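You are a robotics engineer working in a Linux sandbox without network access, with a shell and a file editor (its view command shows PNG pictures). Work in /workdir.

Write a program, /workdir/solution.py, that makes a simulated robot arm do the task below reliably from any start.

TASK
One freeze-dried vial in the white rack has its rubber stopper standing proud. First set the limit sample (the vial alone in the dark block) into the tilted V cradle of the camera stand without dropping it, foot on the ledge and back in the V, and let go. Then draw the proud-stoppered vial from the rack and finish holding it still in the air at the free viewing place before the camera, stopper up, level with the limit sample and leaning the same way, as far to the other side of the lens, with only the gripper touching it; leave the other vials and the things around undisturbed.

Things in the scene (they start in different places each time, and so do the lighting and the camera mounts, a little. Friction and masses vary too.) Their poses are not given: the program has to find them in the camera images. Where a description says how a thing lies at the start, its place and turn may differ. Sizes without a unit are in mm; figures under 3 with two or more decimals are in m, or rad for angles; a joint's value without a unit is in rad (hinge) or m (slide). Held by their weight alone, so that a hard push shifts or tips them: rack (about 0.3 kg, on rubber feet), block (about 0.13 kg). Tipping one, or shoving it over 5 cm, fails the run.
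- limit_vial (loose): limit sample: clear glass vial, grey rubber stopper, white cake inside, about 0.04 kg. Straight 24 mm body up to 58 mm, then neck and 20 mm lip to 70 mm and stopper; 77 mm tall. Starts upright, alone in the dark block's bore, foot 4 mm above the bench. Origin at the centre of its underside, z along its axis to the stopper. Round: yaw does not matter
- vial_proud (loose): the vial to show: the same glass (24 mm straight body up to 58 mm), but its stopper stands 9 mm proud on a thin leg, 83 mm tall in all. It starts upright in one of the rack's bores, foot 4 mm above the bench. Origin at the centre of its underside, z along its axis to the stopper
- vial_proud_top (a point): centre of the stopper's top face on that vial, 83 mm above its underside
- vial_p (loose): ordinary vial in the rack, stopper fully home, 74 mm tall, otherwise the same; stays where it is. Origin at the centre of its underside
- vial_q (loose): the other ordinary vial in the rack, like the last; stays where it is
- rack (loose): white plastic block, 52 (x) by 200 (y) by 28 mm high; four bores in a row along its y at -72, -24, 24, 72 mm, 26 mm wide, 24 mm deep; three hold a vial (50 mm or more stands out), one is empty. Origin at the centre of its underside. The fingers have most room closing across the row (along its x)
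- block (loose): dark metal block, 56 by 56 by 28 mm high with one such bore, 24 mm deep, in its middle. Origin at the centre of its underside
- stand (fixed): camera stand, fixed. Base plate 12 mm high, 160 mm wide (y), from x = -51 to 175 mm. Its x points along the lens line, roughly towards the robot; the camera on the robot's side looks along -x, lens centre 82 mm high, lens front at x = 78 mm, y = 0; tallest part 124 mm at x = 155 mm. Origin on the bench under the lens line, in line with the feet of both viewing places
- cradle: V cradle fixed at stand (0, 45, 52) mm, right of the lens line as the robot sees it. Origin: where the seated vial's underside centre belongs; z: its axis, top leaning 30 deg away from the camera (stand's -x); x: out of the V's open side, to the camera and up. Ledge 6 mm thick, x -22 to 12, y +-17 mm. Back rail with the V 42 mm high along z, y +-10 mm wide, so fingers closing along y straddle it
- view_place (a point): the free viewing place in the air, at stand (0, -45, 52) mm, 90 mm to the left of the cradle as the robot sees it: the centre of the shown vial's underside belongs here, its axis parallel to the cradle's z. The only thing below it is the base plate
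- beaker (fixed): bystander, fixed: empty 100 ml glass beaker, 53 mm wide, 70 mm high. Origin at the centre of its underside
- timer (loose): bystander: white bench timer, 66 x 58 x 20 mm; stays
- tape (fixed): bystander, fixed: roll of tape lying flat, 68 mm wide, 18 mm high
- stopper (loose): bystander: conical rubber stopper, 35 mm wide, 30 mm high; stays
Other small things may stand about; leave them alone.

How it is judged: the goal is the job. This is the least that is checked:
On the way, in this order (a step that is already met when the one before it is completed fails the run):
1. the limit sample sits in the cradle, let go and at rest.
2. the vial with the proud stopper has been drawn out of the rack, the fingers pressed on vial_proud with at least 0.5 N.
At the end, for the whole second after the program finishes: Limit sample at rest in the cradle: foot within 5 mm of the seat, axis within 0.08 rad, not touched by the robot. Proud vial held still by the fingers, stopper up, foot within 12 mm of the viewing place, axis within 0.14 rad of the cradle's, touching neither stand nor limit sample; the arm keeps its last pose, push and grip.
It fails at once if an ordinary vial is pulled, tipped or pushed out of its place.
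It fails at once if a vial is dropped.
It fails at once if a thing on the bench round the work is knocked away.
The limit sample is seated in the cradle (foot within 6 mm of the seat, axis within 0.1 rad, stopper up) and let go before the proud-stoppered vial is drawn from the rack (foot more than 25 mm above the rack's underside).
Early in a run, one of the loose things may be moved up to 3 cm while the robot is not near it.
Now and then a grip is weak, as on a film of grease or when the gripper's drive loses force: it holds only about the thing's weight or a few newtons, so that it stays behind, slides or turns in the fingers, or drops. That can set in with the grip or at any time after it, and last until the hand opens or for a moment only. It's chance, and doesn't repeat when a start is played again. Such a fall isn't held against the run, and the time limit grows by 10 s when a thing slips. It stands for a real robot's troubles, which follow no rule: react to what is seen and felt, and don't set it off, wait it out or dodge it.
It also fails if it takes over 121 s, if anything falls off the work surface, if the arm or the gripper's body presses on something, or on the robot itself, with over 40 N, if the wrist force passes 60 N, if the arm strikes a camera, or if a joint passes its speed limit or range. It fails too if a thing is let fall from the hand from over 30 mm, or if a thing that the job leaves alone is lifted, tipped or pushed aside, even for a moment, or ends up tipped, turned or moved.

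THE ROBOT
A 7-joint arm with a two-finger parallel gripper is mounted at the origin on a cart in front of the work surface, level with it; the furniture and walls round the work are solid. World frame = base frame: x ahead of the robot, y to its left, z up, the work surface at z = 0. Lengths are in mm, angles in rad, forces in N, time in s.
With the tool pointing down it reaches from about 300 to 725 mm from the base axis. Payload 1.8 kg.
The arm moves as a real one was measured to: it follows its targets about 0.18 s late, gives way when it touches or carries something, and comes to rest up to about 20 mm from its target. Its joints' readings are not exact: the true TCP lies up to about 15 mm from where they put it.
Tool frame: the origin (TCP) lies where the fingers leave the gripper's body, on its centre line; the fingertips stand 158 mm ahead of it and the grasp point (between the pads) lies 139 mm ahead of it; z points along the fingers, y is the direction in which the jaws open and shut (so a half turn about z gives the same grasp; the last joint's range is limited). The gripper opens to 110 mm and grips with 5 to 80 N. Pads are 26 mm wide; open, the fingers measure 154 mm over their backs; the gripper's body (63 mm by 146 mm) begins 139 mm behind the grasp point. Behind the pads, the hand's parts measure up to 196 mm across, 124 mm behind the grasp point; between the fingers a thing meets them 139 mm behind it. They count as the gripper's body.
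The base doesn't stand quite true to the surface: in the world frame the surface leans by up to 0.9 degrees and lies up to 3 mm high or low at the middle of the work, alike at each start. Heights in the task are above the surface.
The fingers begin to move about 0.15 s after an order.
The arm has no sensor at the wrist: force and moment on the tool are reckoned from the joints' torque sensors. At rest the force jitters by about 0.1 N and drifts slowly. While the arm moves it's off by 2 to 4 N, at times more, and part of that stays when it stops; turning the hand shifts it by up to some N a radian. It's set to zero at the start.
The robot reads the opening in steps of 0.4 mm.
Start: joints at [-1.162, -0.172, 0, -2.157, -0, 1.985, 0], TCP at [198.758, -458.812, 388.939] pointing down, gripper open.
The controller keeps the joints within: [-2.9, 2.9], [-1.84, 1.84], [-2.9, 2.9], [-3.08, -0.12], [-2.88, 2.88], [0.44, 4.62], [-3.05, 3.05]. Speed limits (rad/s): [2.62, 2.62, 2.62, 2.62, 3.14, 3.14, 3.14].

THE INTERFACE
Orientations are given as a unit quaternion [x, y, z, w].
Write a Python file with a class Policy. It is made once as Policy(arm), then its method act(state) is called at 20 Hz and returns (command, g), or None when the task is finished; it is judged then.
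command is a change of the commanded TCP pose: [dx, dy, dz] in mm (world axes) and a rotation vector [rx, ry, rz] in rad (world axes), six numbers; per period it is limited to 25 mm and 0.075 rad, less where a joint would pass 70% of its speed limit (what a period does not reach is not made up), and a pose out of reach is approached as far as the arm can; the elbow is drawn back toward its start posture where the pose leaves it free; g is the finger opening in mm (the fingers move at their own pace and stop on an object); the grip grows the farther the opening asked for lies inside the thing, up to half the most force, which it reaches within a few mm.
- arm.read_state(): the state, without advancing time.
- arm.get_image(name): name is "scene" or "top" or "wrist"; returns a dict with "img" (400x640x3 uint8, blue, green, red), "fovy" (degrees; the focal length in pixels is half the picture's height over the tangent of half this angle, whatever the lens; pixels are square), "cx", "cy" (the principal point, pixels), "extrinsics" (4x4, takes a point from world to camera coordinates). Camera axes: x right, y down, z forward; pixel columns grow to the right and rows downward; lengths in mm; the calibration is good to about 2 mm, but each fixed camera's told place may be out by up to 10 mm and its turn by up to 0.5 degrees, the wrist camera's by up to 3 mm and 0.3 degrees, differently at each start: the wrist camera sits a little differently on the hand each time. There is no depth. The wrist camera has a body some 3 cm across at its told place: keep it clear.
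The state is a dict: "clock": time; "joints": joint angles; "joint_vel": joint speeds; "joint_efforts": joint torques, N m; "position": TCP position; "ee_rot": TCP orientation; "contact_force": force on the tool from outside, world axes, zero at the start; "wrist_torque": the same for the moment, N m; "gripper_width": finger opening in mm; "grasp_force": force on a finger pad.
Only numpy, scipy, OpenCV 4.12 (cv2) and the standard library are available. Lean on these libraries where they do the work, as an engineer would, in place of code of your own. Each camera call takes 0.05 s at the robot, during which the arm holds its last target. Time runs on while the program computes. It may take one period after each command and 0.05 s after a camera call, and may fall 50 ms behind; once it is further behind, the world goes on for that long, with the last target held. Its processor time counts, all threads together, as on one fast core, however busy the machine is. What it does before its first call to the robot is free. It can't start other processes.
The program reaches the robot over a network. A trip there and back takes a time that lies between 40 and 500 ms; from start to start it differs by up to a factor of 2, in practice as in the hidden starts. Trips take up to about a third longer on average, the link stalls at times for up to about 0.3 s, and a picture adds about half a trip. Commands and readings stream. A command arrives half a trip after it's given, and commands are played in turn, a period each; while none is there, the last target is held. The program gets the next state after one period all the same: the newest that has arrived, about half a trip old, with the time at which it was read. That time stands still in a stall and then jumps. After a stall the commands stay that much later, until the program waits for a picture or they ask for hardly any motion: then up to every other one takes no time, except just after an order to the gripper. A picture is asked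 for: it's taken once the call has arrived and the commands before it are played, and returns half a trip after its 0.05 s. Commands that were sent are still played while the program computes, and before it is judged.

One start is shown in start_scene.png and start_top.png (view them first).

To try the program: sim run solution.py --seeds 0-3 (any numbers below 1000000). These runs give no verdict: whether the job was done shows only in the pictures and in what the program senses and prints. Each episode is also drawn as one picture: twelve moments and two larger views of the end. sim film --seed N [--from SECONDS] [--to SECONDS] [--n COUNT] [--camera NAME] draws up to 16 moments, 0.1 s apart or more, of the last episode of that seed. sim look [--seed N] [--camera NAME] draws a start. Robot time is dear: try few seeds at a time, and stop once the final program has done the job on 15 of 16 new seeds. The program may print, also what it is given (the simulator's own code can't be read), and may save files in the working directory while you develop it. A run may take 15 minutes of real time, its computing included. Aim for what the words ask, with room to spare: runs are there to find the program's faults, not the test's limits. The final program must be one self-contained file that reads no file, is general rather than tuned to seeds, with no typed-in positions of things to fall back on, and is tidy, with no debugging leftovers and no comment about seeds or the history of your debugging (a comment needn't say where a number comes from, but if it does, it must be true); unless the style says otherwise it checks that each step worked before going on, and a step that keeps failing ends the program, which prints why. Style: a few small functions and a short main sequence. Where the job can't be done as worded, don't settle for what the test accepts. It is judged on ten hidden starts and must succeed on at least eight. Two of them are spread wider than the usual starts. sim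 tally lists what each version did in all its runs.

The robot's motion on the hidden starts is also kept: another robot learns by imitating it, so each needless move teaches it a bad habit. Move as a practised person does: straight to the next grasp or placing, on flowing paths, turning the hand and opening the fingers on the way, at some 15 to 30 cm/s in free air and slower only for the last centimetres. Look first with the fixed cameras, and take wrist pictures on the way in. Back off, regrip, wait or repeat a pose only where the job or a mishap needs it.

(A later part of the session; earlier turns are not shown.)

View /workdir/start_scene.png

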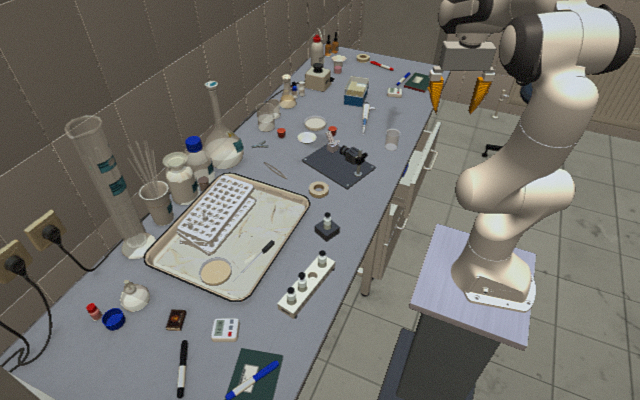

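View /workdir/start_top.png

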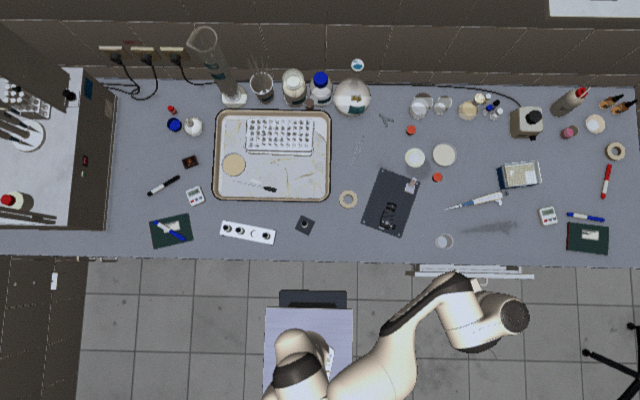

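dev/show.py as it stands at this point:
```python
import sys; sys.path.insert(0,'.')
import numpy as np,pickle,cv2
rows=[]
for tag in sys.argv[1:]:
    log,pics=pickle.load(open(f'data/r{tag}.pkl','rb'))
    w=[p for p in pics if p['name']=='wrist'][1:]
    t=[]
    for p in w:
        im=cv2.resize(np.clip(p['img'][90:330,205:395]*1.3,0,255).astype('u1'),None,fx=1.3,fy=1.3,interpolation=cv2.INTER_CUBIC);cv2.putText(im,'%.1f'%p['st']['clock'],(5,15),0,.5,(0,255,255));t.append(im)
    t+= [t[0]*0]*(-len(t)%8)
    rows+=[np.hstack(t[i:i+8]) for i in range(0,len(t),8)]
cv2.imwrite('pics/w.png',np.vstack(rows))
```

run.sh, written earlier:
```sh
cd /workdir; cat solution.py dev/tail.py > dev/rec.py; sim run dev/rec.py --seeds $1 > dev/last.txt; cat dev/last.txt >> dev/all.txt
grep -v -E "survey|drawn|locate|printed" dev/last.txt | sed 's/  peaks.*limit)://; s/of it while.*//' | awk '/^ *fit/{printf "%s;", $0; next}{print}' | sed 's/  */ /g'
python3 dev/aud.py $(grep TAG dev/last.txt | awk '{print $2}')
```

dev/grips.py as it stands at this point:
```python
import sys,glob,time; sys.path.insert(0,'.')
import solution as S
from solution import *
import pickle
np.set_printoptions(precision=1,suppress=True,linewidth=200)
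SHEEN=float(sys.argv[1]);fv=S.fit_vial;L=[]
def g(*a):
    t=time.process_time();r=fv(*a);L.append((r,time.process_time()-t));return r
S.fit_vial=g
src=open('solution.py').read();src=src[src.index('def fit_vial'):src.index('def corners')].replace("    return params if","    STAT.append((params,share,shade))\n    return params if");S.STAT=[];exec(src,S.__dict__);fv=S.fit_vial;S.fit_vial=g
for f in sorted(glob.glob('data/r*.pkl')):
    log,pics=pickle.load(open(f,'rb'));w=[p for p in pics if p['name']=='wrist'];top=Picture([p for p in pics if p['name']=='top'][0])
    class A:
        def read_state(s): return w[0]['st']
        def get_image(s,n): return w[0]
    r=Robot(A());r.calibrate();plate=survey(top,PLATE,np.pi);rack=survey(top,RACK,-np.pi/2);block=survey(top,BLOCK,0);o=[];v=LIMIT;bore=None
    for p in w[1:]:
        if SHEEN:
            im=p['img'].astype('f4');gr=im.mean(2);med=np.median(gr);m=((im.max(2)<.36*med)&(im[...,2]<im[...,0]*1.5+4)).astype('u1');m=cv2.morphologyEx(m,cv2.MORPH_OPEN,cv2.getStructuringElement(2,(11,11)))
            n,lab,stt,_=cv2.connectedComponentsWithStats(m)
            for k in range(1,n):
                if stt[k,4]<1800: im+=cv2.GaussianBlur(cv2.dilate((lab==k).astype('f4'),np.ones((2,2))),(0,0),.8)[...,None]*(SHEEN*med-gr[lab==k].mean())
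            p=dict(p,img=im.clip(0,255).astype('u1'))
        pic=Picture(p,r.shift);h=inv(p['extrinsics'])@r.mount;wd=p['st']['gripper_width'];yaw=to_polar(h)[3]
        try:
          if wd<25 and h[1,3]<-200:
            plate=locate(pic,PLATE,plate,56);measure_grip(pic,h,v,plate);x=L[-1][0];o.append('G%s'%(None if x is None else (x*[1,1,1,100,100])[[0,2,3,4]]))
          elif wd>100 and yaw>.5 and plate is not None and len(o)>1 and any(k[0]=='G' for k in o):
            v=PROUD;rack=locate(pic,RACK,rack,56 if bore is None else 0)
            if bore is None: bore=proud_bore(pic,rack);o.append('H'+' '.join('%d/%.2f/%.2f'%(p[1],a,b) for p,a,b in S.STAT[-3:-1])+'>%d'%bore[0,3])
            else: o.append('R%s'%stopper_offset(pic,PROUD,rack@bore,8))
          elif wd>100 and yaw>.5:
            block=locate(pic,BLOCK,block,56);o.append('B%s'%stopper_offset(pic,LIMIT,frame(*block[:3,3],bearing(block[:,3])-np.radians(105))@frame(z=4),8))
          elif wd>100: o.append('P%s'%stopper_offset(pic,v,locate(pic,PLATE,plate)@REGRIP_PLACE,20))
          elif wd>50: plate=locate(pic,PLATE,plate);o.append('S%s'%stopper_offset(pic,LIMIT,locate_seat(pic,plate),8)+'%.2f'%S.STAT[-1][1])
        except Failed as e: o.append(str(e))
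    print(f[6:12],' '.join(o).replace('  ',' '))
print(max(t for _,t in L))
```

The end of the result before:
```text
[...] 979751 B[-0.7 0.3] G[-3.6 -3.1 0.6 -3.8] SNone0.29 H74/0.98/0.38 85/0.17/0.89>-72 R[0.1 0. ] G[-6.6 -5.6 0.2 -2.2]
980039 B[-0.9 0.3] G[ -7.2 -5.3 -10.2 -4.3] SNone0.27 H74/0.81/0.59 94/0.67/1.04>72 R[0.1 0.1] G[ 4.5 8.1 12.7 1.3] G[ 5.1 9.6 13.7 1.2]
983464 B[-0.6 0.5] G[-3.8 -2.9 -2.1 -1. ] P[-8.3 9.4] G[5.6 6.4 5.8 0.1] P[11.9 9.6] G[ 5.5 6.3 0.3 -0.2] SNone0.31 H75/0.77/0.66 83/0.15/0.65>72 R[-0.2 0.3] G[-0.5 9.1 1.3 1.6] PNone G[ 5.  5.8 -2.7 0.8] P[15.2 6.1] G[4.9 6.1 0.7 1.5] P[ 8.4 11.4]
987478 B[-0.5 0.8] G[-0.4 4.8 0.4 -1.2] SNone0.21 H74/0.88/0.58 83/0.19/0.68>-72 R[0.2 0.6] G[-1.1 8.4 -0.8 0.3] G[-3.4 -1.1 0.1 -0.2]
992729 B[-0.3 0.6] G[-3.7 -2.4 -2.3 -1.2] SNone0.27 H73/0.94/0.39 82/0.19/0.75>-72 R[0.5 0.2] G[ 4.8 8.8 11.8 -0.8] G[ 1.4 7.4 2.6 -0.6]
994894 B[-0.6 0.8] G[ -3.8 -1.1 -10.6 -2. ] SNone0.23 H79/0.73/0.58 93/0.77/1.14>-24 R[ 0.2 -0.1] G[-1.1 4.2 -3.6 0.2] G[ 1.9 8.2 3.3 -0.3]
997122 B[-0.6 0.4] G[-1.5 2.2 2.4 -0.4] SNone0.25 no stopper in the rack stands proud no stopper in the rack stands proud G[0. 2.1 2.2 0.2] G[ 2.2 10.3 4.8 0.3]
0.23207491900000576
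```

```bash
cd /workdir && sed -e "s/+'%.2f'%S.STAT\[-1\]\[1\])/+'%.2f\/%.2f'%S.STAT[-1][1:])/" -e "s/except Failed as e: o.append(str(e))/except Failed as e: o.append(str(e)+str(S.STAT[-4:]));cv2.imwrite('pics\/w.png',p['img']) if 'rack stands' in str(e) and 'rack stands' not in o[-2] else 0/" dev/grips.py > dev/grips2.py; python3 dev/grips2.py 0 | grep -o "S\[[^]]*\][0-9./]*" | sed 's/.*\]//' | tr '\n' ' '; python3 dev/grips2.py 0.5 | grep 997122
```

View /workdir/pics/w.png

```text
1.00/0.28 0.83/0.28 0.92/0.29 1.00/0.22 1.00/0.13 1.00/0.15 1.00/0.26 1.00/0.14 1.00/0.16 1.00/0.16 1.00/0.23 1.00/0.14 1.00/0.13 1.00/0.30 1.00/0.20 1.00/0.12 1.00/0.16 1.00/0.15 1.00/0.26 1.00/0.14 1.00/0.16 1.00/0.17 1.00/0.16 1.00/0.24 1.00/0.15 1.00/0.16 0.98/0.16 1.00/0.27 1.00/0.25 1.00/0.13 997122 B[-0.4 0.5] G[-4. -4.3 0.6 -0.8] S[-0.6 -0.4]0.60/0.49 no stopper in the rack stands proud[(array([ 0.7, 78.2]), np.float64(0.4166666666666667), np.float32(0.48814663)), (array([-0.2, 74.7]), np.float64(0.7708333333333334), np.float32(0.47460926)), (array([ 2.8, 82.2]), np.float64(0.14583333333333334), np.float32(0.59450185)), (array([ 0.2, 74. ]), np.float64(0.8333333333333334), np.float32(0.46649355))] no stopper in the rack stands proud[(array([-2.1, 75.2]), np.float64(0.20833333333333334), np.float32(0.38161224)), (array([-0.4, 91.1]), np.float64(0.5), np.float32(0.48926234)), (array([-1.7, 75.8]), np.float64(0.1875), np.float32(0.48373333)), (array([-0.1, 91.6]), np.float64(0.4791666666666667), np.float32(1.0846066))] G[-0.4 1.4 2.1 -0.1] G[ 2.2 10.  4.7 0.2]
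```

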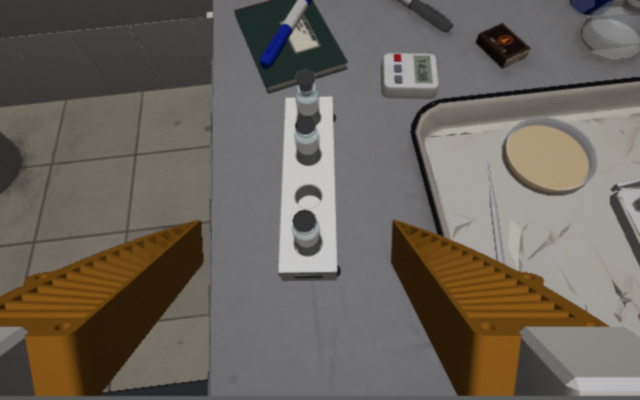

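```bash
cd /workdir && sed -e "s/S.STAT\[-3:-1\]/S.STAT[-4:]/" -e "s/o.append('R%s'%stopper_offset(pic,PROUD,rack@bore,8))/o.append('R%s'%stopper_offset(pic,PROUD,rack@bore,8)+'%.2f'%S.STAT[-1][1])/" -e "s/@frame(z=4),8))/@frame(z=4),8)+'%.2f'%S.STAT[-1][1])/" dev/grips.py > dev/grips2.py; python3 dev/grips2.py 0 | sed 's/G\[[^]]*\]//g; s/S\[[^]]*\][0-9.]*//g'; python3 dev/show.py 997122
```

View /workdir/pics/w.png

```text
000282 B[-0.7 0.6]1.00       H82/0.79/0.31 74/0.88/0.36 82/0.19/0.67 74/1.00/0.40>-72 R[0.1 0.3]0.79 RNone0.00
002090 B[-0.9 0.3]0.94   H81/0.79/0.25 74/0.92/0.28 82/0.19/0.63 74/0.98/0.31>-72 R[0.4 0.2]0.83   
004566 B[-0.2 0.5]1.00   H73/1.00/0.20 82/0.75/0.18 93/0.56/1.10 73/1.00/0.17>-24 R[0.8 0.4]0.88  
006894 B[-0.5 0.7]1.00   H73/1.00/0.22 82/0.69/0.16 81/0.17/0.58 74/0.85/0.16>-24 R[0.3 0.2]0.88  
008750 B[-0.5 0.5]0.92   H73/1.00/0.36 82/0.60/0.37 84/0.19/0.80 74/1.00/0.42>-24 R[-0.1 0.4]0.81   
010056 B[-0.3 0.7]0.98   H73/1.00/0.20 82/0.77/0.17 99/0.75/1.08 73/0.98/0.16>-24 R[0.4 0.1]0.88  
011707 B[-0.7 0.8]1.00   H73/1.00/0.24 74/0.88/0.23 94/0.67/0.97 83/0.94/0.18>72 R[-0.1 0.6]0.85 
014934 PNone    H73/1.00/0.22 82/0.81/0.19 78/0.17/0.71 73/0.98/0.19>-24 R[0.3 0.3]0.83 
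018093 B[-0.5 0.7]0.88   H82/0.79/0.28 74/0.96/0.33 83/0.19/0.78 73/1.00/0.33>-72 R[0.8 0. ]0.85  
019417 B[-0.3 0.8]0.98   H73/1.00/0.17 82/0.69/0.16 95/0.71/1.01 73/0.75/0.14>-24 R[-0.  0.3]0.79  
025063 B[-0.6 0.5]1.00  P[-6.4 10.3]   H73/1.00/0.18 74/0.98/0.17 84/0.17/0.63 82/0.98/0.16>72 R[0.4 0.5]0.83  P[-7.8 9.2]  
025834 B[-0.4 0.5]1.00   H82/0.77/0.36 74/0.94/0.40 83/0.19/0.74 74/1.00/0.44>-72 R[0.3 0.3]0.79  
029688 B[-0.5 0.6]1.00 B[-0.3 0.3]1.00   H82/0.79/0.38 74/0.96/0.42 85/0.19/0.66 73/0.92/0.17>-72 R[0.7 0.4]0.83 R[0.8 0.3]0.83 R[ 0.7 -0.2]0.85  
035884 B[-0.4 0.5]1.00   H72/1.00/0.19 81/0.71/0.15 82/0.17/0.58 73/0.88/0.15>-24 R[0.5 0.2]0.83 
046830 B[-0.5 0.4]1.00   H73/1.00/0.30 74/0.98/0.20 82/0.21/0.56 82/0.98/0.17>72 R[0.4 0.4]0.79  
052903 B[-0.3 0.2]1.00   H73/1.00/0.18 81/0.73/0.15 99/0.73/1.14 72/0.90/0.15>-24 R[ 1.1 -0.1]0.83  
953063 B[-0.6 0.6]0.96   H73/1.00/0.35 82/0.62/0.34 91/0.56/0.89 73/1.00/0.38>-24 R[0.5 0.2]0.77  
953748 B[-0.5 0.1]1.00   H73/0.85/0.18 73/0.92/0.19 94/0.69/1.03 82/0.96/0.14>72 R[ 0.5 -0.1]0.88  
956941 B[-0.4 0.7]0.90   H73/1.00/0.20 73/0.94/0.18 82/0.17/0.66 82/0.96/0.16>72 R[0.4 0.6]0.83  
968152 B[-0.2 0.5]1.00   H72/1.00/0.21 81/0.67/0.17 94/0.67/0.98 73/0.96/0.17>-24 R[1.7 0.5]0.85  
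976816 B[-0.4 0.6]1.00   H73/1.00/0.19 82/0.71/0.16 82/0.19/0.58 74/0.90/0.16>-24 R[0.4 0.3]0.83  
979751 B[-0.6 0.5]1.00   H82/0.79/0.36 74/0.98/0.38 85/0.17/0.89 74/1.00/0.31>-72 R[0.1 0. ]0.83 
980039 B[-0.5 0.5]0.96   H73/0.79/0.28 74/0.79/0.24 94/0.67/1.04 82/0.81/0.16>72 R[0.4 0.1]0.90  
983464 B[-0.4 0.8]1.00  P[-8.6 9.8]  P[12. 10.]   H73/1.00/0.20 73/0.96/0.18 83/0.15/0.65 83/0.98/0.16>72 R[0.1 0.5]0.83  P[-5.2 7.6]  P[14.4 6.5]  P[ 7.6 11.6]
987478 B[-0.5 0.9]1.00   H82/0.79/0.50 74/0.88/0.58 83/0.19/0.68 74/1.00/0.21>-72 R[0.2 0.6]0.81  
992729 B[-0.3 0.6]1.00   H82/0.81/0.33 73/0.94/0.39 82/0.19/0.75 73/1.00/0.42>-72 R[0.5 0.2]0.85  
994894 B[-0.7 1. ]0.79   H71/0.77/0.29 79/0.69/0.33 93/0.77/1.14 71/0.58/0.37>-24 R[ 0.2 -0.1]0.81  
997122 B[-0.3 0.8]0.98   H82/0.79/0.13 74/0.96/0.14 82/0.15/0.60 73/0.92/0.13>-72 R[0.9 0. ]0.83  
0.37320640400000116
```

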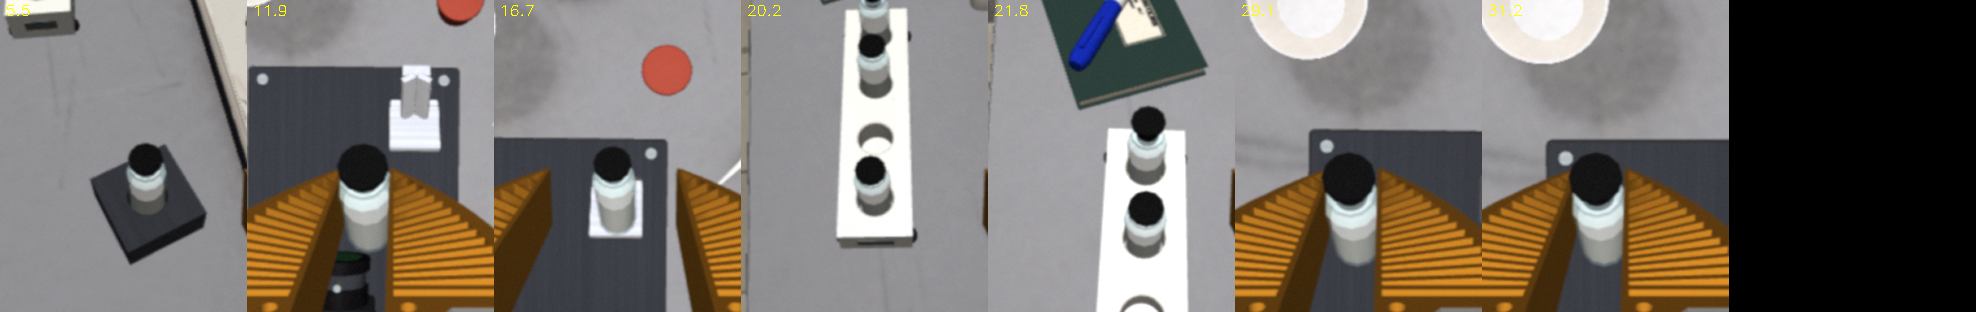

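```bash
cd /workdir && awk 'length>120{print FILENAME": "FNR}' solution.py; md5sum solution.py; cp solution.py dev/v_cand.py; bash dev/run.sh 200-203
```

```text
01ec97e2e345edf1426bc917e9dfcc96  solution.py
seed 200: ran (33.3 s, 1.18 s 
 {'wrist_N': 9.48, 'joint_speed': 0.42}
 fit [-0.2 0.3]; fit [-2.2 -0.2 0.2 -0.3 -0.1]; down [ 5.13 -0.13 6.56] F [7.82 0.05 4.59] 15.0
 fit [0.3 0.1]; fit [ 0.2 73. ]; fit [ 0.6 82. ]; fit None; fit [ 0.2 73.6]; fit [3.4 0.2]; fit [-3.2 -0.2 -1. -0.3 0.4]; final [14.75 2.34 15.04] 0.009
 fit [-3.3 -0.2 -1.1 -0.3 0.4]; final [0.45 0.47 1.64] 0.003
 TAG 977037
seed 201: ran (35.46 s, 1.05 s 
 {'wrist_N': 5.56, 'joint_speed': 0.48}
 fit [-0.6 0.7]; fit [-1.6 0.1 0.8 -1.6 -1. ]; down [ 2.7 -0.34 1.58] F [ 3.51 -2.29 1.44] 15.1
 fit [0.1 0.3]; fit [ 0.5 82.2]; fit [ 0.5 74.6]; fit None; fit [ 0.5 74.5]; fit [0.3 0.3]; fit [-3.7 0.1 1. 0. 0.1]; final [14.82 2.13 17.86] 0.003
 fit [-3.6 0.2 1.2 0.1 0.1]; final [-1.57 1.12 1.7 ] 0.001
 TAG 002069
seed 202: ran (34.66 s, 0.86 s 
 {'wrist_N': 5.56, 'joint_speed': 0.47}
 fit [-0.5 0.6]; fit [-1.9 -0.1 0.3 -1. -0.8]; down [ 3.11 -0.17 3.33] F [4.59 0.84 4.81] 14.8
 fit [0.4 0.7]; fit [ 0.3 73.2]; fit [ 0.6 82.4]; fit None; fit [ 0.4 74.6]; fit [-0.1 0.4]; fit [-0.6 0.1 2.8 -0.4 2.9]; final [15.93 3.61 20. ] 0.041
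 fit [-0.6 0.1 2.8 -0.3 2.8]; final [1.13 1.33 3.16] 0.005
 TAG 986237
seed 203: ran (45.89 s, 1.18 s 
 {'wrist_N': 8.08, 'joint_speed': 0.49}
 fit [-0.4 0.7]; fit [-1.7 -0. 1. -0.3 -1.2]; down [4.41 1.65 3.19] F [5.21 0.38 4.79] 16.0
 fit [2. 2.2]; fit [-0.7 -0.1 -1.4 0.1 -0.6]; down [ 3.25 -1.42 2.6 ] F [4.93 1.68 4.32] 26.2
 fit [ 0.6 -0.7]; fit [ 0.4 73.1]; fit [ 0.4 73.6]; fit None; fit [ 0.4 82.3]; fit [0.5 0.5]; fit [-6.3 -0. -4.2 -0.3 -0.2]; final [11.67 6.39 10.26] 0.02
 fit [-6.1 0. -3.8 -0.2 -0.1]; final [0.06 0.35 3.06] 0.003
 TAG 991721
4 run
977037 block moved [ 3.2  0.5 -0.5] (1.0) rack moved [ 0.3 -0.1 -0.1] (1.0)  |  7.9:w21/f40 24.4:w21/f40
     joint margin 0.49 q3 0.39
002069 block moved [ 3.8 -0.5 -0.2] (1.0) rack moved [ 0.7  0.1 -0.4] (1.0)  |  8.0:w21/f40 26.3:w21/f40
     joint margin 0.52 q3 0.39
986237 block moved [ 4.1 -0.7 -0.2] (0.5) rack moved [ 0.3  0.  -0. ] (1.0)  |  8.1:w21/f40 25.3:w21/f40
     joint margin 0.55 q3 0.36
991721 block moved [ 3.2  1.4 -0.9] (1.0) rack moved [1.2 1.7 0.2] (1.0)  |  8.4:w21/f40 20.6:w21/f40 36.0:w21/f40
     joint margin 0.45 q3 0.41
```

```bash
cd /workdir && grep -m2 drawn dev/last.txt; bash dev/run.sh 204-207; python3 dev/show.py 991721
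```

View /workdir/pics/w.png

```text
seed 200 drawn, picture: /workdir/pics/film_42_200.png
seed 201 drawn, picture: /workdir/pics/film_42_201.png
seed 204: ran (36.19 s, 0.83 s 
 {'wrist_N': 8.18, 'joint_speed': 0.41}
 fit [-0.6 0.7]; fit [-2.2 -0.1 0.4 0.8 -0.5]; down [5.69 1.08 8.35] F [ 6.06 -1.26 5.14] 15.1
 fit [-0. 1.4]; fit [ 0.2 81.5]; fit [ 0.3 73.7]; fit None; fit [ 0.3 74.2]; fit [0.2 0. ]; REGRIP 25.8417
 fit [-3.4 -0.2 -0.3 0.8 -1. ]; final [16.63 3.74 15.91] 0.005
 fit [-3.3 -0.2 -0.2 0.8 -0.7]; final [-0.34 0.82 0.19] 0.003
 TAG 980923
seed 205: ran (37.93 s, 1.16 s 
 {'wrist_N': 7.17, 'joint_speed': 0.36}
 fit [-0.2 0.2]; fit [-3.4 -0. -2.4 -0.3 -1.1]; down [3.47 0.37 3.59] F [5.72 0.58 4.23] 16.9
 fit [0.5 1. ]; fit [-0. 82.8]; fit [ 0.1 74. ]; fit None; fit [ 0.1 74.1]; fit [ 0.5 -0.1]; fit [-2.1 0.1 -1.6 -0.1 0.2]; final [15.29 6.32 14.68] 0.009
 fit [-2.9 -0. -3.3 -0.7 0.2]; final [-0. 0.36 -1.07] 0.009
 TAG 997042
seed 206: ran (34.62 s, 1.03 s 
 {'wrist_N': 6.43, 'joint_speed': 0.46}
 fit [-0.3 0.5]; fit [-2.9 -0.4 -0.4 -0.2 -1.1]; down [ 2.95 -0.13 3.16] F [ 4.56 -0.28 3.93] 14.8
 fit [-0.1 0. ]; fit [ 0.3 82.1]; fit [ 0.1 74.1]; fit None; fit [ 0.2 74.6]; fit [0.3 0. ]; fit [-2.7 0. 2.5 1.8 1.9]; final [14.69 3.66 19.37] 0.032
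 fit [-2.4 -0.1 3.2 2. 1.5]; final [ 0.52 -0.79 2.46] 0.006
 TAG 995170
seed 207: ran (38.9 s, 1.23 s 
 {'wrist_N': 8.33, 'joint_speed': 0.44}
 fit [-0.4 0.7]; fit [-1.9 0.2 0.4 -0.7 -0.5]; down [3.08 0.01 2.67] F [6.9 0.01 3.19] 16.2
 fit [ 0.2 -0.3]; fit [ 0.4 81.6]; fit [ 0.5 73.7]; fit None; fit [ 0.5 73.9]; fit [0.4 0.4]; fit [-4.2 -0.1 -2.7 5.6 -1. ]; final [10.72 4.52 15.64] 0.059
 fit [-4.2 -0. -2.8 5.7 -0.9]; final [-1.82 -0.65 0.81] 0.002
 TAG 014321
4 run
980923 block moved [ 4.2 -0.1 -0.9] (1.0) rack moved [ 0.4  0.2 -0.3] (1.0)  |  7.8:w21/f40 25.1:w21/f40 25.4:w22/f5 27.1:w19/f40
     joint margin 0.57 q3 0.29
997042 block moved [ 4.6  2.3 -0.3] (1.0) rack moved [ 2.   0.8 -0.9] (1.0)  |  9.2:w20/f40 27.8:w21/f40
     joint margin 0.55 q3 0.25
995170 block moved [ 3.5  0.6 -0.5] (1.0) rack moved [ 1.1  0.8 -0.6] (1.0)  |  7.7:w21/f40 25.3:w21/f40
     joint margin 0.49 q3 0.41
014321 block moved [ 3.8  0.4 -1.2] (1.0) rack moved [ 1.5  0.9 -0.8] (1.0)  |  8.7:w21/f40 28.0:w21/f40 31.0:w23/f5 31.1:w19/f40
     joint margin 0.48 q3 0.41
```

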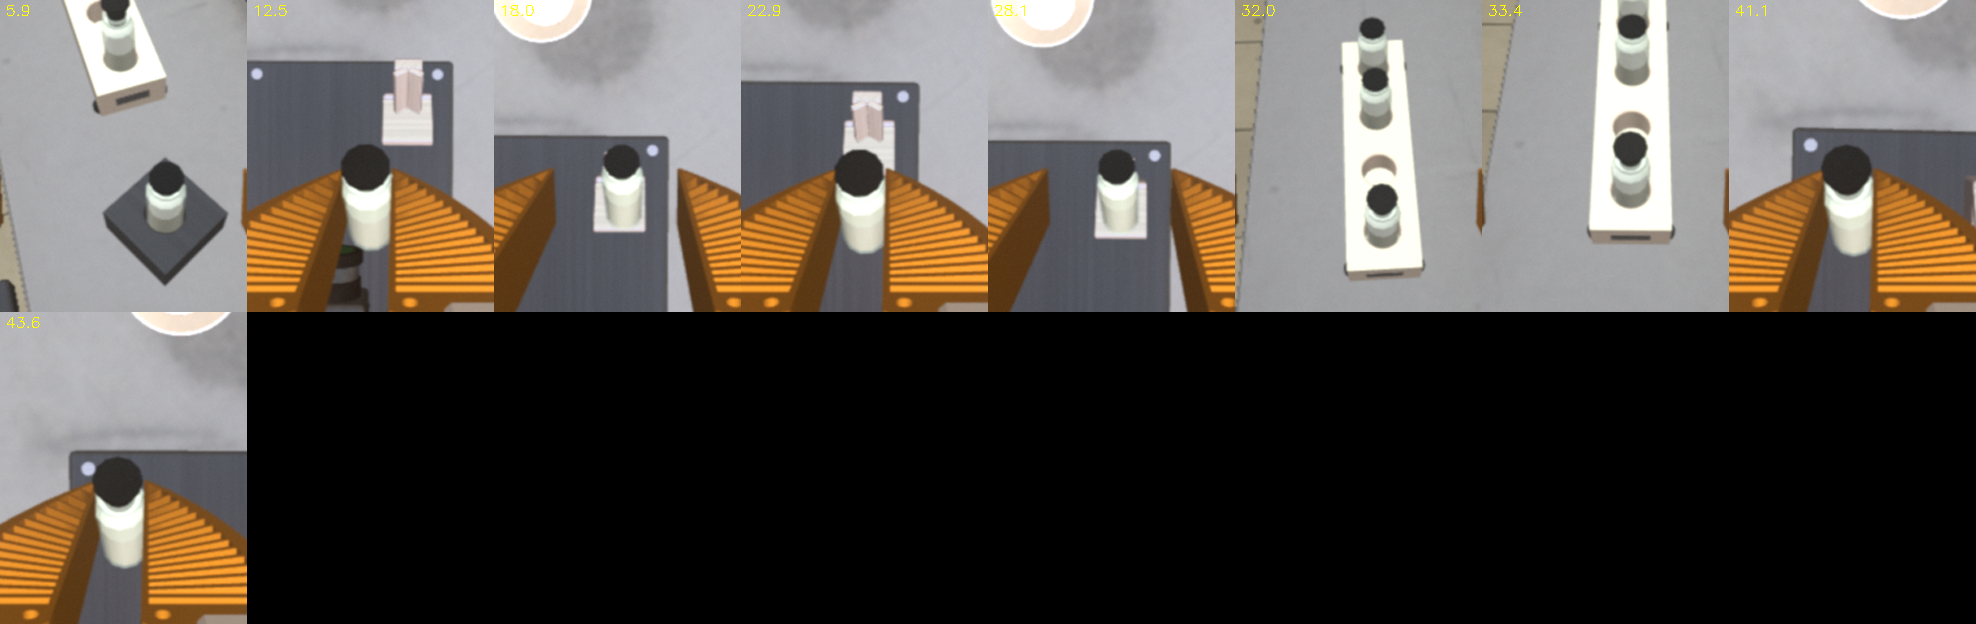

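```bash
cd /workdir && bash dev/run.sh 208-211; bash dev/run.sh 212-215; ls pics | grep -E "_2[01][0-9]\.png"
```

```text
seed 208: ran (34.9 s, 1.14 s 
 {'wrist_N': 4.19, 'joint_speed': 0.47}
 fit [-0.3 0.5]; fit [-1.7 0.1 0. -0.9 -0.7]; down [3.34 0.09 2.17] F [ 3.63 -0.44 4.44] 15.5
 fit [0.5 0.6]; fit [ 0.3 73.4]; fit [ 0.4 74. ]; fit None; fit [ 0.5 82.6]; fit [0.1 0.4]; fit [-3.3 0.1 0.2 -0.3 0.3]; final [14.78 2.99 15.44] 0.017
 fit [-3.5 0. -0. -0.4 0.3]; final [0.19 0.65 1.87] 0.003
 TAG 998455
seed 209: ran (34.38 s, 1.18 s 
 {'wrist_N': 4.67, 'joint_speed': 0.37}
 fit [-0.2 0.4]; fit [ 1.8 -0.1 3.6 -0.3 -0.2]; down [ 3.19 -0.01 3.98] F [ 1.42 -0.41 1.7 ] 15.7
 fit [0.2 0.3]; fit [ 0.1 81.9]; fit [-0.1 73.9]; fit None; fit [ 0. 73.4]; fit [ 0.9 -0.1]; fit [-1.3 -0.1 -1.2 0.7 -0.2]; final [17.68 0.77 14.73] 0.008
 fit [-1.3 -0.1 -1.5 0.6 -0.2]; final [0.32 1.08 1.82] 0.0
 TAG 995620
seed 210: ran (36.36 s, 0.94 s 
 {'wrist_N': 9.03, 'joint_speed': 0.35}
 fit [-0.2 0.3]; fit [-1.4 -0.1 0.8 -0.1 0.5]; down [ 3.13 -0.38 3.88] F [ 4.77 -1.65 5.61] 16.2
 fit [ 0. -0.2]; fit [ 0.2 73.2]; fit [ 0.3 74. ]; fit None; fit [ 0.3 82.1]; fit [0.5 0.3]; fit [-3.6 -0.2 -1.3 -0.5 1. ]; final [15.24 2.27 12.21] 0.014
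 fit [-3.6 -0.2 -1.1 -0.5 0.9]; final [1.21 0.23 2. ] 0.003
 TAG 962503
seed 211: ran (37.43 s, 0.79 s 
 {'wrist_N': 6.3, 'joint_speed': 0.36}
 fit [-0.2 0.4]; fit [-1.6 0.2 0.5 1. 0.1]; down [2.41 0.03 3.4 ] F [ 2.04 -2.43 3.36] 17.2
 fit [-1. -0.6]; fit [ 0.1 82.1]; fit [ 0.1 73.8]; fit None; fit [ 0.1 74.2]; fit [ 0.5 -0.1]; fit [-2.6 0.1 -0.7 1.2 -1.4]; final [15.07 4.94 16.94] 0.018
 fit [-2.8 0.1 -1. 1.1 -1.4]; final [0.11 0.7 1.72] 0.003
 TAG 997658
4 run
998455 block moved [ 2.6 -0.3 -0.4] (0.9) rack moved [1.7 0.9 0.9] (1.0)  |  8.2:w21/f40 25.3:w21/f40
     joint margin 0.46 q3 0.43
995620 block moved [ 2.1 -1.4  0.3] (1.0) rack moved [ 2.4 -0.2 -1.1] (1.0)  |  8.5:w21/f40 25.2:w21/f40
     joint margin 0.33 q3 0.36
962503 block moved [2.9 1.5 0.1] (1.0) rack moved [0.7 0.6 0.4] (1.0)  |  9.0:w21/f40 26.4:w21/f40
     joint margin 0.51 q3 0.28
997658 block moved [ 3.7  0.7 -0.6] (1.0) rack moved [ 2.   0.3 -1. ] (1.0)  |  9.6:w21/f40 27.6:w21/f40
     joint margin 0.50 q3 0.23
seed 212: ran (35.23 s, 0.82 s 
 {'wrist_N': 5.41, 'joint_speed': 0.42}
 fit [-0.7 0.3]; fit [-3.8 0.1 -0.2 3.5 0.2]; down [ 2.26 -0.03 3.29] F [ 4.51 -1.35 2.69] 15.3
 fit [-1.1 -0.9]; fit [ 0.1 73.3]; fit [ 0.4 82.6]; fit None; fit [ 0.2 74.9]; fit [-0.1 0. ]; fit [-1.3 0. 2.7 -0.7 0.1]; final [16.91 4.61 20.62] 0.009
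 fit [-1.2 0. 2.9 -0.5 0. ]; final [-1.57 0.02 2.36] 0.004
 TAG 014774
seed 213: ran (36.13 s, 1.17 s 
 {'wrist_N': 6.27, 'joint_speed': 0.38}
 fit [-0.1 0.4]; fit [-2.3 0. -1.9 -0.4 -1. ]; down [ 1.71 -0.58 1.75] F [ 3.07 -1.74 4.51] 16.6
 fit [ 0.1 -0.6]; fit [ 0.1 73.3]; fit [ 0. 73.7]; fit None; fit [ 0.2 81.9]; fit [0.6 0.2]; fit [-3.6 0.1 0.1 -0. -0.5]; final [14.73 4.15 16.74] 0.007
 fit [-3.5 0.1 0.3 0.1 -0.4]; final [-0.37 0.03 1.05] 0.003
 TAG 007835
seed 214: ran (34.12 s, 0.85 s 
 {'wrist_N': 7.24, 'joint_speed': 0.47}
 fit [-0.4 0.6]; fit [-2. -0.2 -0.5 -0.3 -0.9]; down [ 2.37 -0.63 2.76] F [ 5.3 -0.73 3.16] 15.6
 fit [-0.1 -0.4]; fit [ 0.2 72.8]; fit [ 0.1 73.8]; fit None; fit [ 0.2 82.3]; fit [0.6 0.2]; fit [-3.7 0.1 0. 0.2 -1.2]; final [13. 2.56 16.15] 0.008
 fit [-4. 0.1 -1. -0.5 -1. ]; final [ 0.92 -1.09 -0.16] 0.011
 TAG 014532
seed 215: ran (35.45 s, 1.06 s 
 {'wrist_N': 6.53, 'joint_speed': 0.37}
 fit [-0.5 0.5]; fit [-2.4 -0.1 -1.8 -1.2 -0.5]; down [ 1.16 -0.17 1.93] F [ 4.72 -1.14 4.33] 15.7
 fit [-0.7 -0.3]; fit [ 0.2 72.8]; fit [ 0.4 73.8]; fit None; fit [ 0.6 83.5]; fit [-0.3 0.4]; fit [-0.7 -0.2 3. -0.8 2.2]; final [21.01 2.75 22.04] 0.022
 fit [-0.7 -0.1 2.8 -1. 2.4]; final [-1.11 0.16 1.52] 0.003
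 TAG 953199
4 run
014774 block moved [ 2.6  1.  -0.1] (1.0) rack moved [1.  0.1 0. ] (1.0)  |  8.0:w21/f40 9.0:w20/f20 11.4:w19/f40 25.9:w19/f40
     joint margin 0.48 q3 0.35
007835 block moved [ 3.8  2.6 -0.3] (1.0) rack moved [1.4 0.2 0.7] (1.0)  |  8.9:w21/f40 26.5:w21/f40
     joint margin 0.51 q3 0.23
014532 block moved [ 2.4 -0.4 -0.6] (1.0) rack moved [ 0.6 -0.1  0.3] (1.0)  |  8.2:w21/f40 24.8:w21/f40
     joint margin 0.32 q3 0.42
953199 block moved [3.8 1.2 0.1] (1.0) rack moved [ 0.2 -0.4 -0. ] (1.0)  |  8.2:w21/f40 25.6:w21/f40
     joint margin 0.51 q3 0.34
film_42_200.png
film_42_201.png
film_42_202.png
film_42_203.png
film_46_204.png
film_46_205.png
film_46_206.png
film_46_207.png
film_50_208.png
film_50_209.png
film_50_210.png
film_50_211.png
film_54_212.png
film_54_213.png
film_54_214.png
film_54_215.png
```

```bash
cd /workdir && sim run solution.py --seeds 216; md5sum solution.py; python3 -c "
import cv2;print(cv2.imread('pics/film_46_207.png').shape)"; sim tally; cat dev/tail.py | head -60
```

View /workdir/pics/film_46_207.png

```text
seed 216: ran (35.94 s, 1.18 s of it while the program computed)
  peaks (forces smoothed over 0.04 s; joint_speed as a share of its limit): {'wrist_N': 6.18, 'joint_speed': 0.45}
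seed 216 drawn, picture: /workdir/pics/film_55_216.png
1 run
01ec97e2e345edf1426bc917e9dfcc96  solution.py
(1125, 1200, 3)
versions 1-2: 3 runs
version 3, dev/rec.py: 2 runs, on seeds 0-1; peak wrist force 7 N, highest fall 0 mm, largest shift of a thing to be left alone 7 mm
version 4, dev/rec.py: 4 runs, on seeds 1-4; peak wrist force 12 N, highest fall 1 mm, largest shift of a thing to be left alone 6 mm
version 5, dev/rec.py: 4 runs, on seeds 4-7; peak wrist force 7 N, highest fall 0 mm, largest shift of a thing to be left alone 5 mm
version 6, dev/rec.py: 8 runs, on seeds 7-14; peak wrist force 10 N, highest fall 0 mm, largest shift of a thing to be left alone 5 mm
version 7, dev/rec.py: 4 runs, on seeds 8,10,14-15; peak wrist force 9 N, highest fall 0 mm, largest shift of a thing to be left alone 4 mm
version 8, dev/reci.py: 1 runs, on seeds 16; peak wrist force 5 N, highest fall 43 mm, largest shift of a thing to be left alone 4 mm
version 9, dev/reci.py: 1 runs, on seeds 17; peak wrist force 12 N, highest fall 0 mm, largest shift of a thing to be left alone 4 mm
version 10, dev/reci.py: 2 runs, on seeds 17-18; peak wrist force 8 N, highest fall 0 mm, largest shift of a thing to be left alone 4 mm
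version 11, dev/reci.py: 1 runs, on seeds 19; peak wrist force 5 N, highest fall 0 mm, largest shift of a thing to be left alone 4 mm
version 12, dev/rec.py: 8 runs, on seeds 100,112,120,124,128,144,152,156; peak wrist force 10 N, highest fall 0 mm, largest shift of a thing to be left alone 4 mm
version 13, dev/rec.py: 16 runs, on seeds 200-215; peak wrist force 10 N, highest fall 0 mm, largest shift of a thing to be left alone 5 mm
version 14, solution.py as it stands: 1 runs, on seeds 216; peak wrist force 6 N, highest fall 0 mm, largest shift of a thing to be left alone 4 mm


import pickle as _pk, time as _t, traceback as _tb
np.set_printoptions(precision=2, suppress=True, linewidth=200)
_P = Policy
class _Arm:
    def __init__(s, arm, log): s.arm, s.pics, s.log = arm, [], log
    def read_state(s): return s.arm.read_state()
    def get_image(s, n):
        d = s.arm.get_image(n); s.pics.append(dict(d, name=n, k=len(s.log), st=s.arm.read_state())); return d
class Policy:
    def __init__(s, arm):
        s.log = []; s.arm = _Arm(arm, s.log); s.p = _P(s.arm)
    def act(s, st):
        try: out = s.p.act(st)
        except Exception: print(_tb.format_exc()); out = None
        r = s.p.robot
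        if out is None:
            s.arm.get_image('top')
            tag = '%06d' % (abs(s.arm.pics[0]['extrinsics'].sum() if s.arm.pics[0]['name']=='top' else [p for p in s.arm.pics if p['name']=='top'][0]['extrinsics'].sum()) * 1000 % 1e6)
            print('TAG', tag)
            _pk.dump((s.log, s.arm.pics), open('/workdir/data/r%s.pkl' % tag, 'wb'))
        else: s.log.append((st, r.goal, r.target, r.sag.copy(), out[1]))
        return out


def _wrap(name, show):
    f = globals()[name]
    def g(*a, **k):
        r = f(*a, **k); show(r, *a); return r
    globals()[name] = g
_wrap('locate', lambda r, pic, box, *a: print('locate', box.name, r[:3, 3], round(bearing(r[:, 0]), 2)))
_wrap('survey', lambda r, pic, box, *a: print('survey', box.name, r[:3, 3], round(bearing(r[:, 0]), 2)))
_wrap('fit_vial', lambda r, *a: print('  fit', None if r is None else (r * [1, 1, 1, 100, 100][:len(r)]).round(1)))
def _m(r, pic, hand, vial, plate):
    if r is not None and vial is PROUD:
        off = inv(plate @ VIEW_PLACE) @ hand @ inv(r); print('final', off[:3, 3], round(np.arccos(off[2, 2]), 3))
_wrap('measure_grip', _m)
_draw, _set = draw, set_down
def draw(robot, vial, pose, onward):
    last = None
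    g = _draw(robot, vial, pose, onward)
    while True:
        try: c = next(g)
        except StopIteration as e:
            if not e.value: print('LOST', robot.clock)
            return e.value
        if last == SHUT and c[1] != SHUT: print('REGRIP', robot.clock)
        last = c[1]; yield c
def set_down(robot, *legs):
    F = []
    for c in _set(robot, *legs):
        F.append(robot.state['contact_force']); yield c
    if len(legs) < 2: return
    v = legs[-2][0] @ inv(LIMIT.grip)
    print('down', (inv(v) @ robot.hand() @ inv(LIMIT.grip) @ frame(z=20))[:3, 3] - [-1.5, 0, 15.5], 'F', (F[-1] - np.mean(F[-32:-22], 0)) @ v[:3, :3], round(robot.clock, 1))
```

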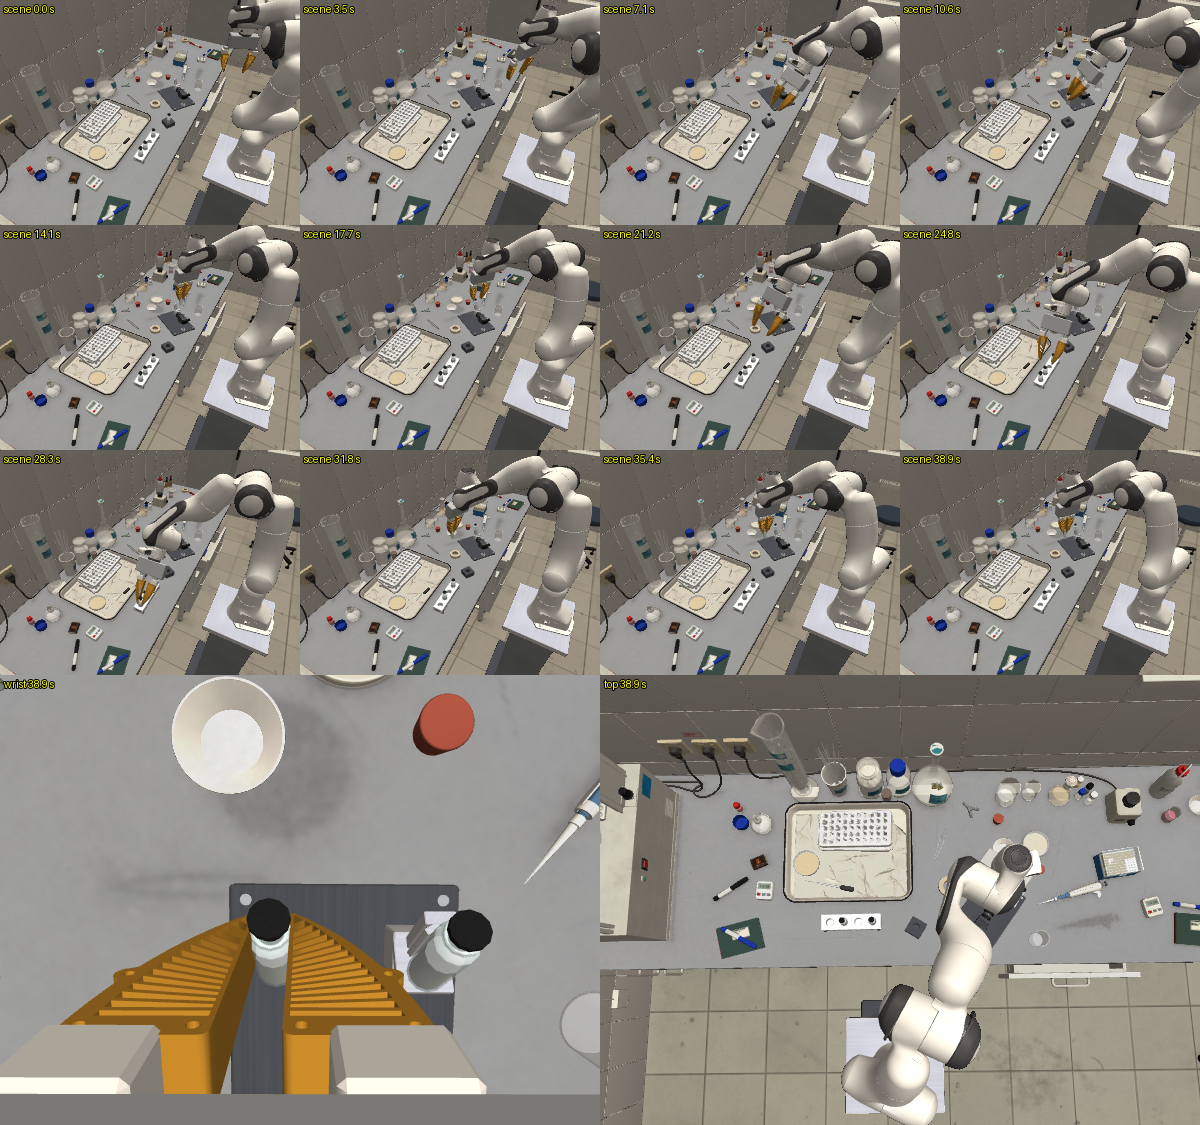

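```bash
cd /workdir && python3 -c "
import cv2,glob,numpy as np
fs=sorted(glob.glob('pics/film_*_2[01][0-9].png'),key=lambda f:f[-7:]);t=[]
for f in fs:
    im=cv2.imread(f);a=im[850:1030,190:550].copy();b=cv2.resize(im[880:960,780:960],(360,160));c=np.vstack([a,b]);cv2.putText(c,f[-7:-4],(4,18),0,.6,(0,255,255),2);t.append(c)
t+=[0*t[0]]*(18-len(t))
cv2.imwrite('pics/w.png',np.vstack([np.hstack(t[i:i+6]) for i in (0,6,12)]))"; grep -n -i -E "seed|debug|print|open\(" solution.py; python3 -m pyflakes solution.py 2>/dev/null; wc -l solution.py
```

View /workdir/pics/w.png

```text
530:            print("Stopped:", reason)
531 solution.py
```

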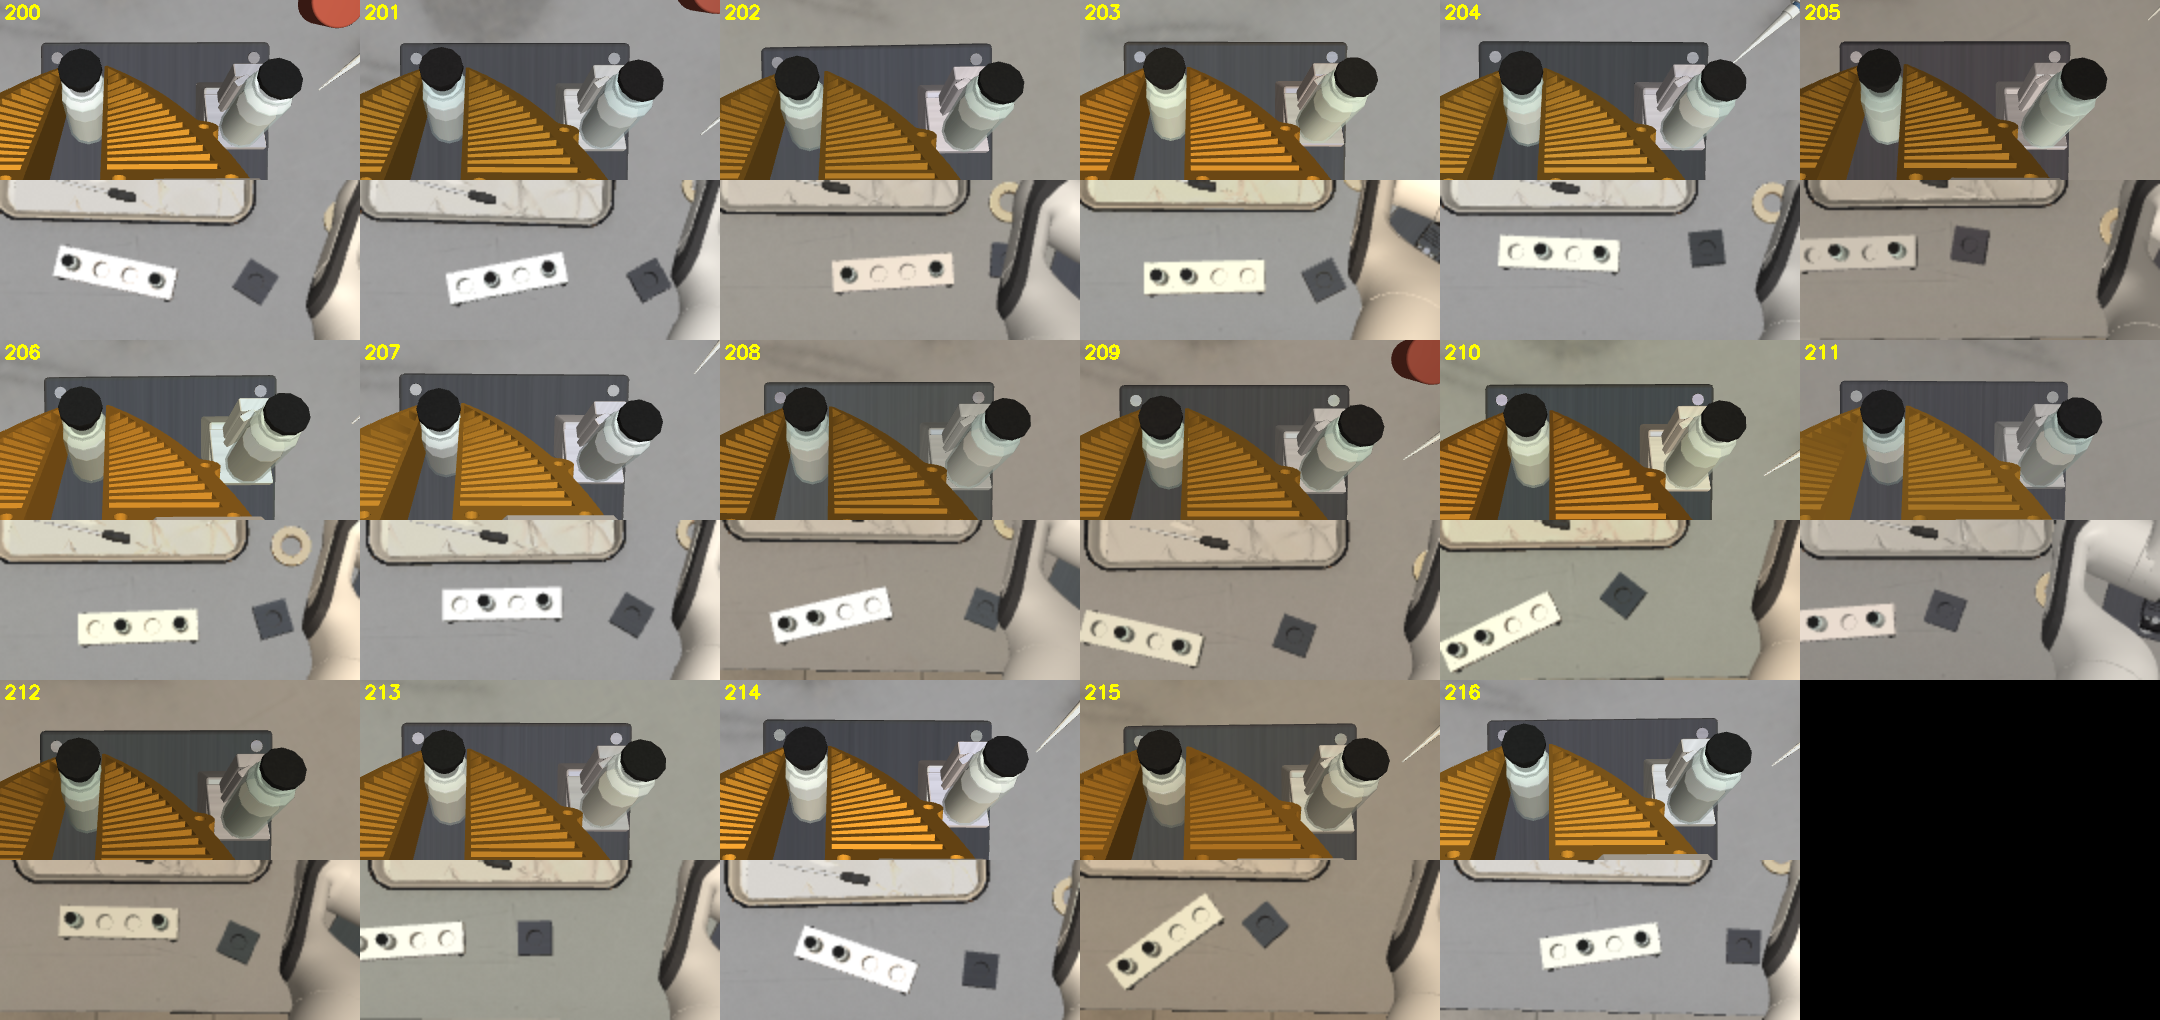

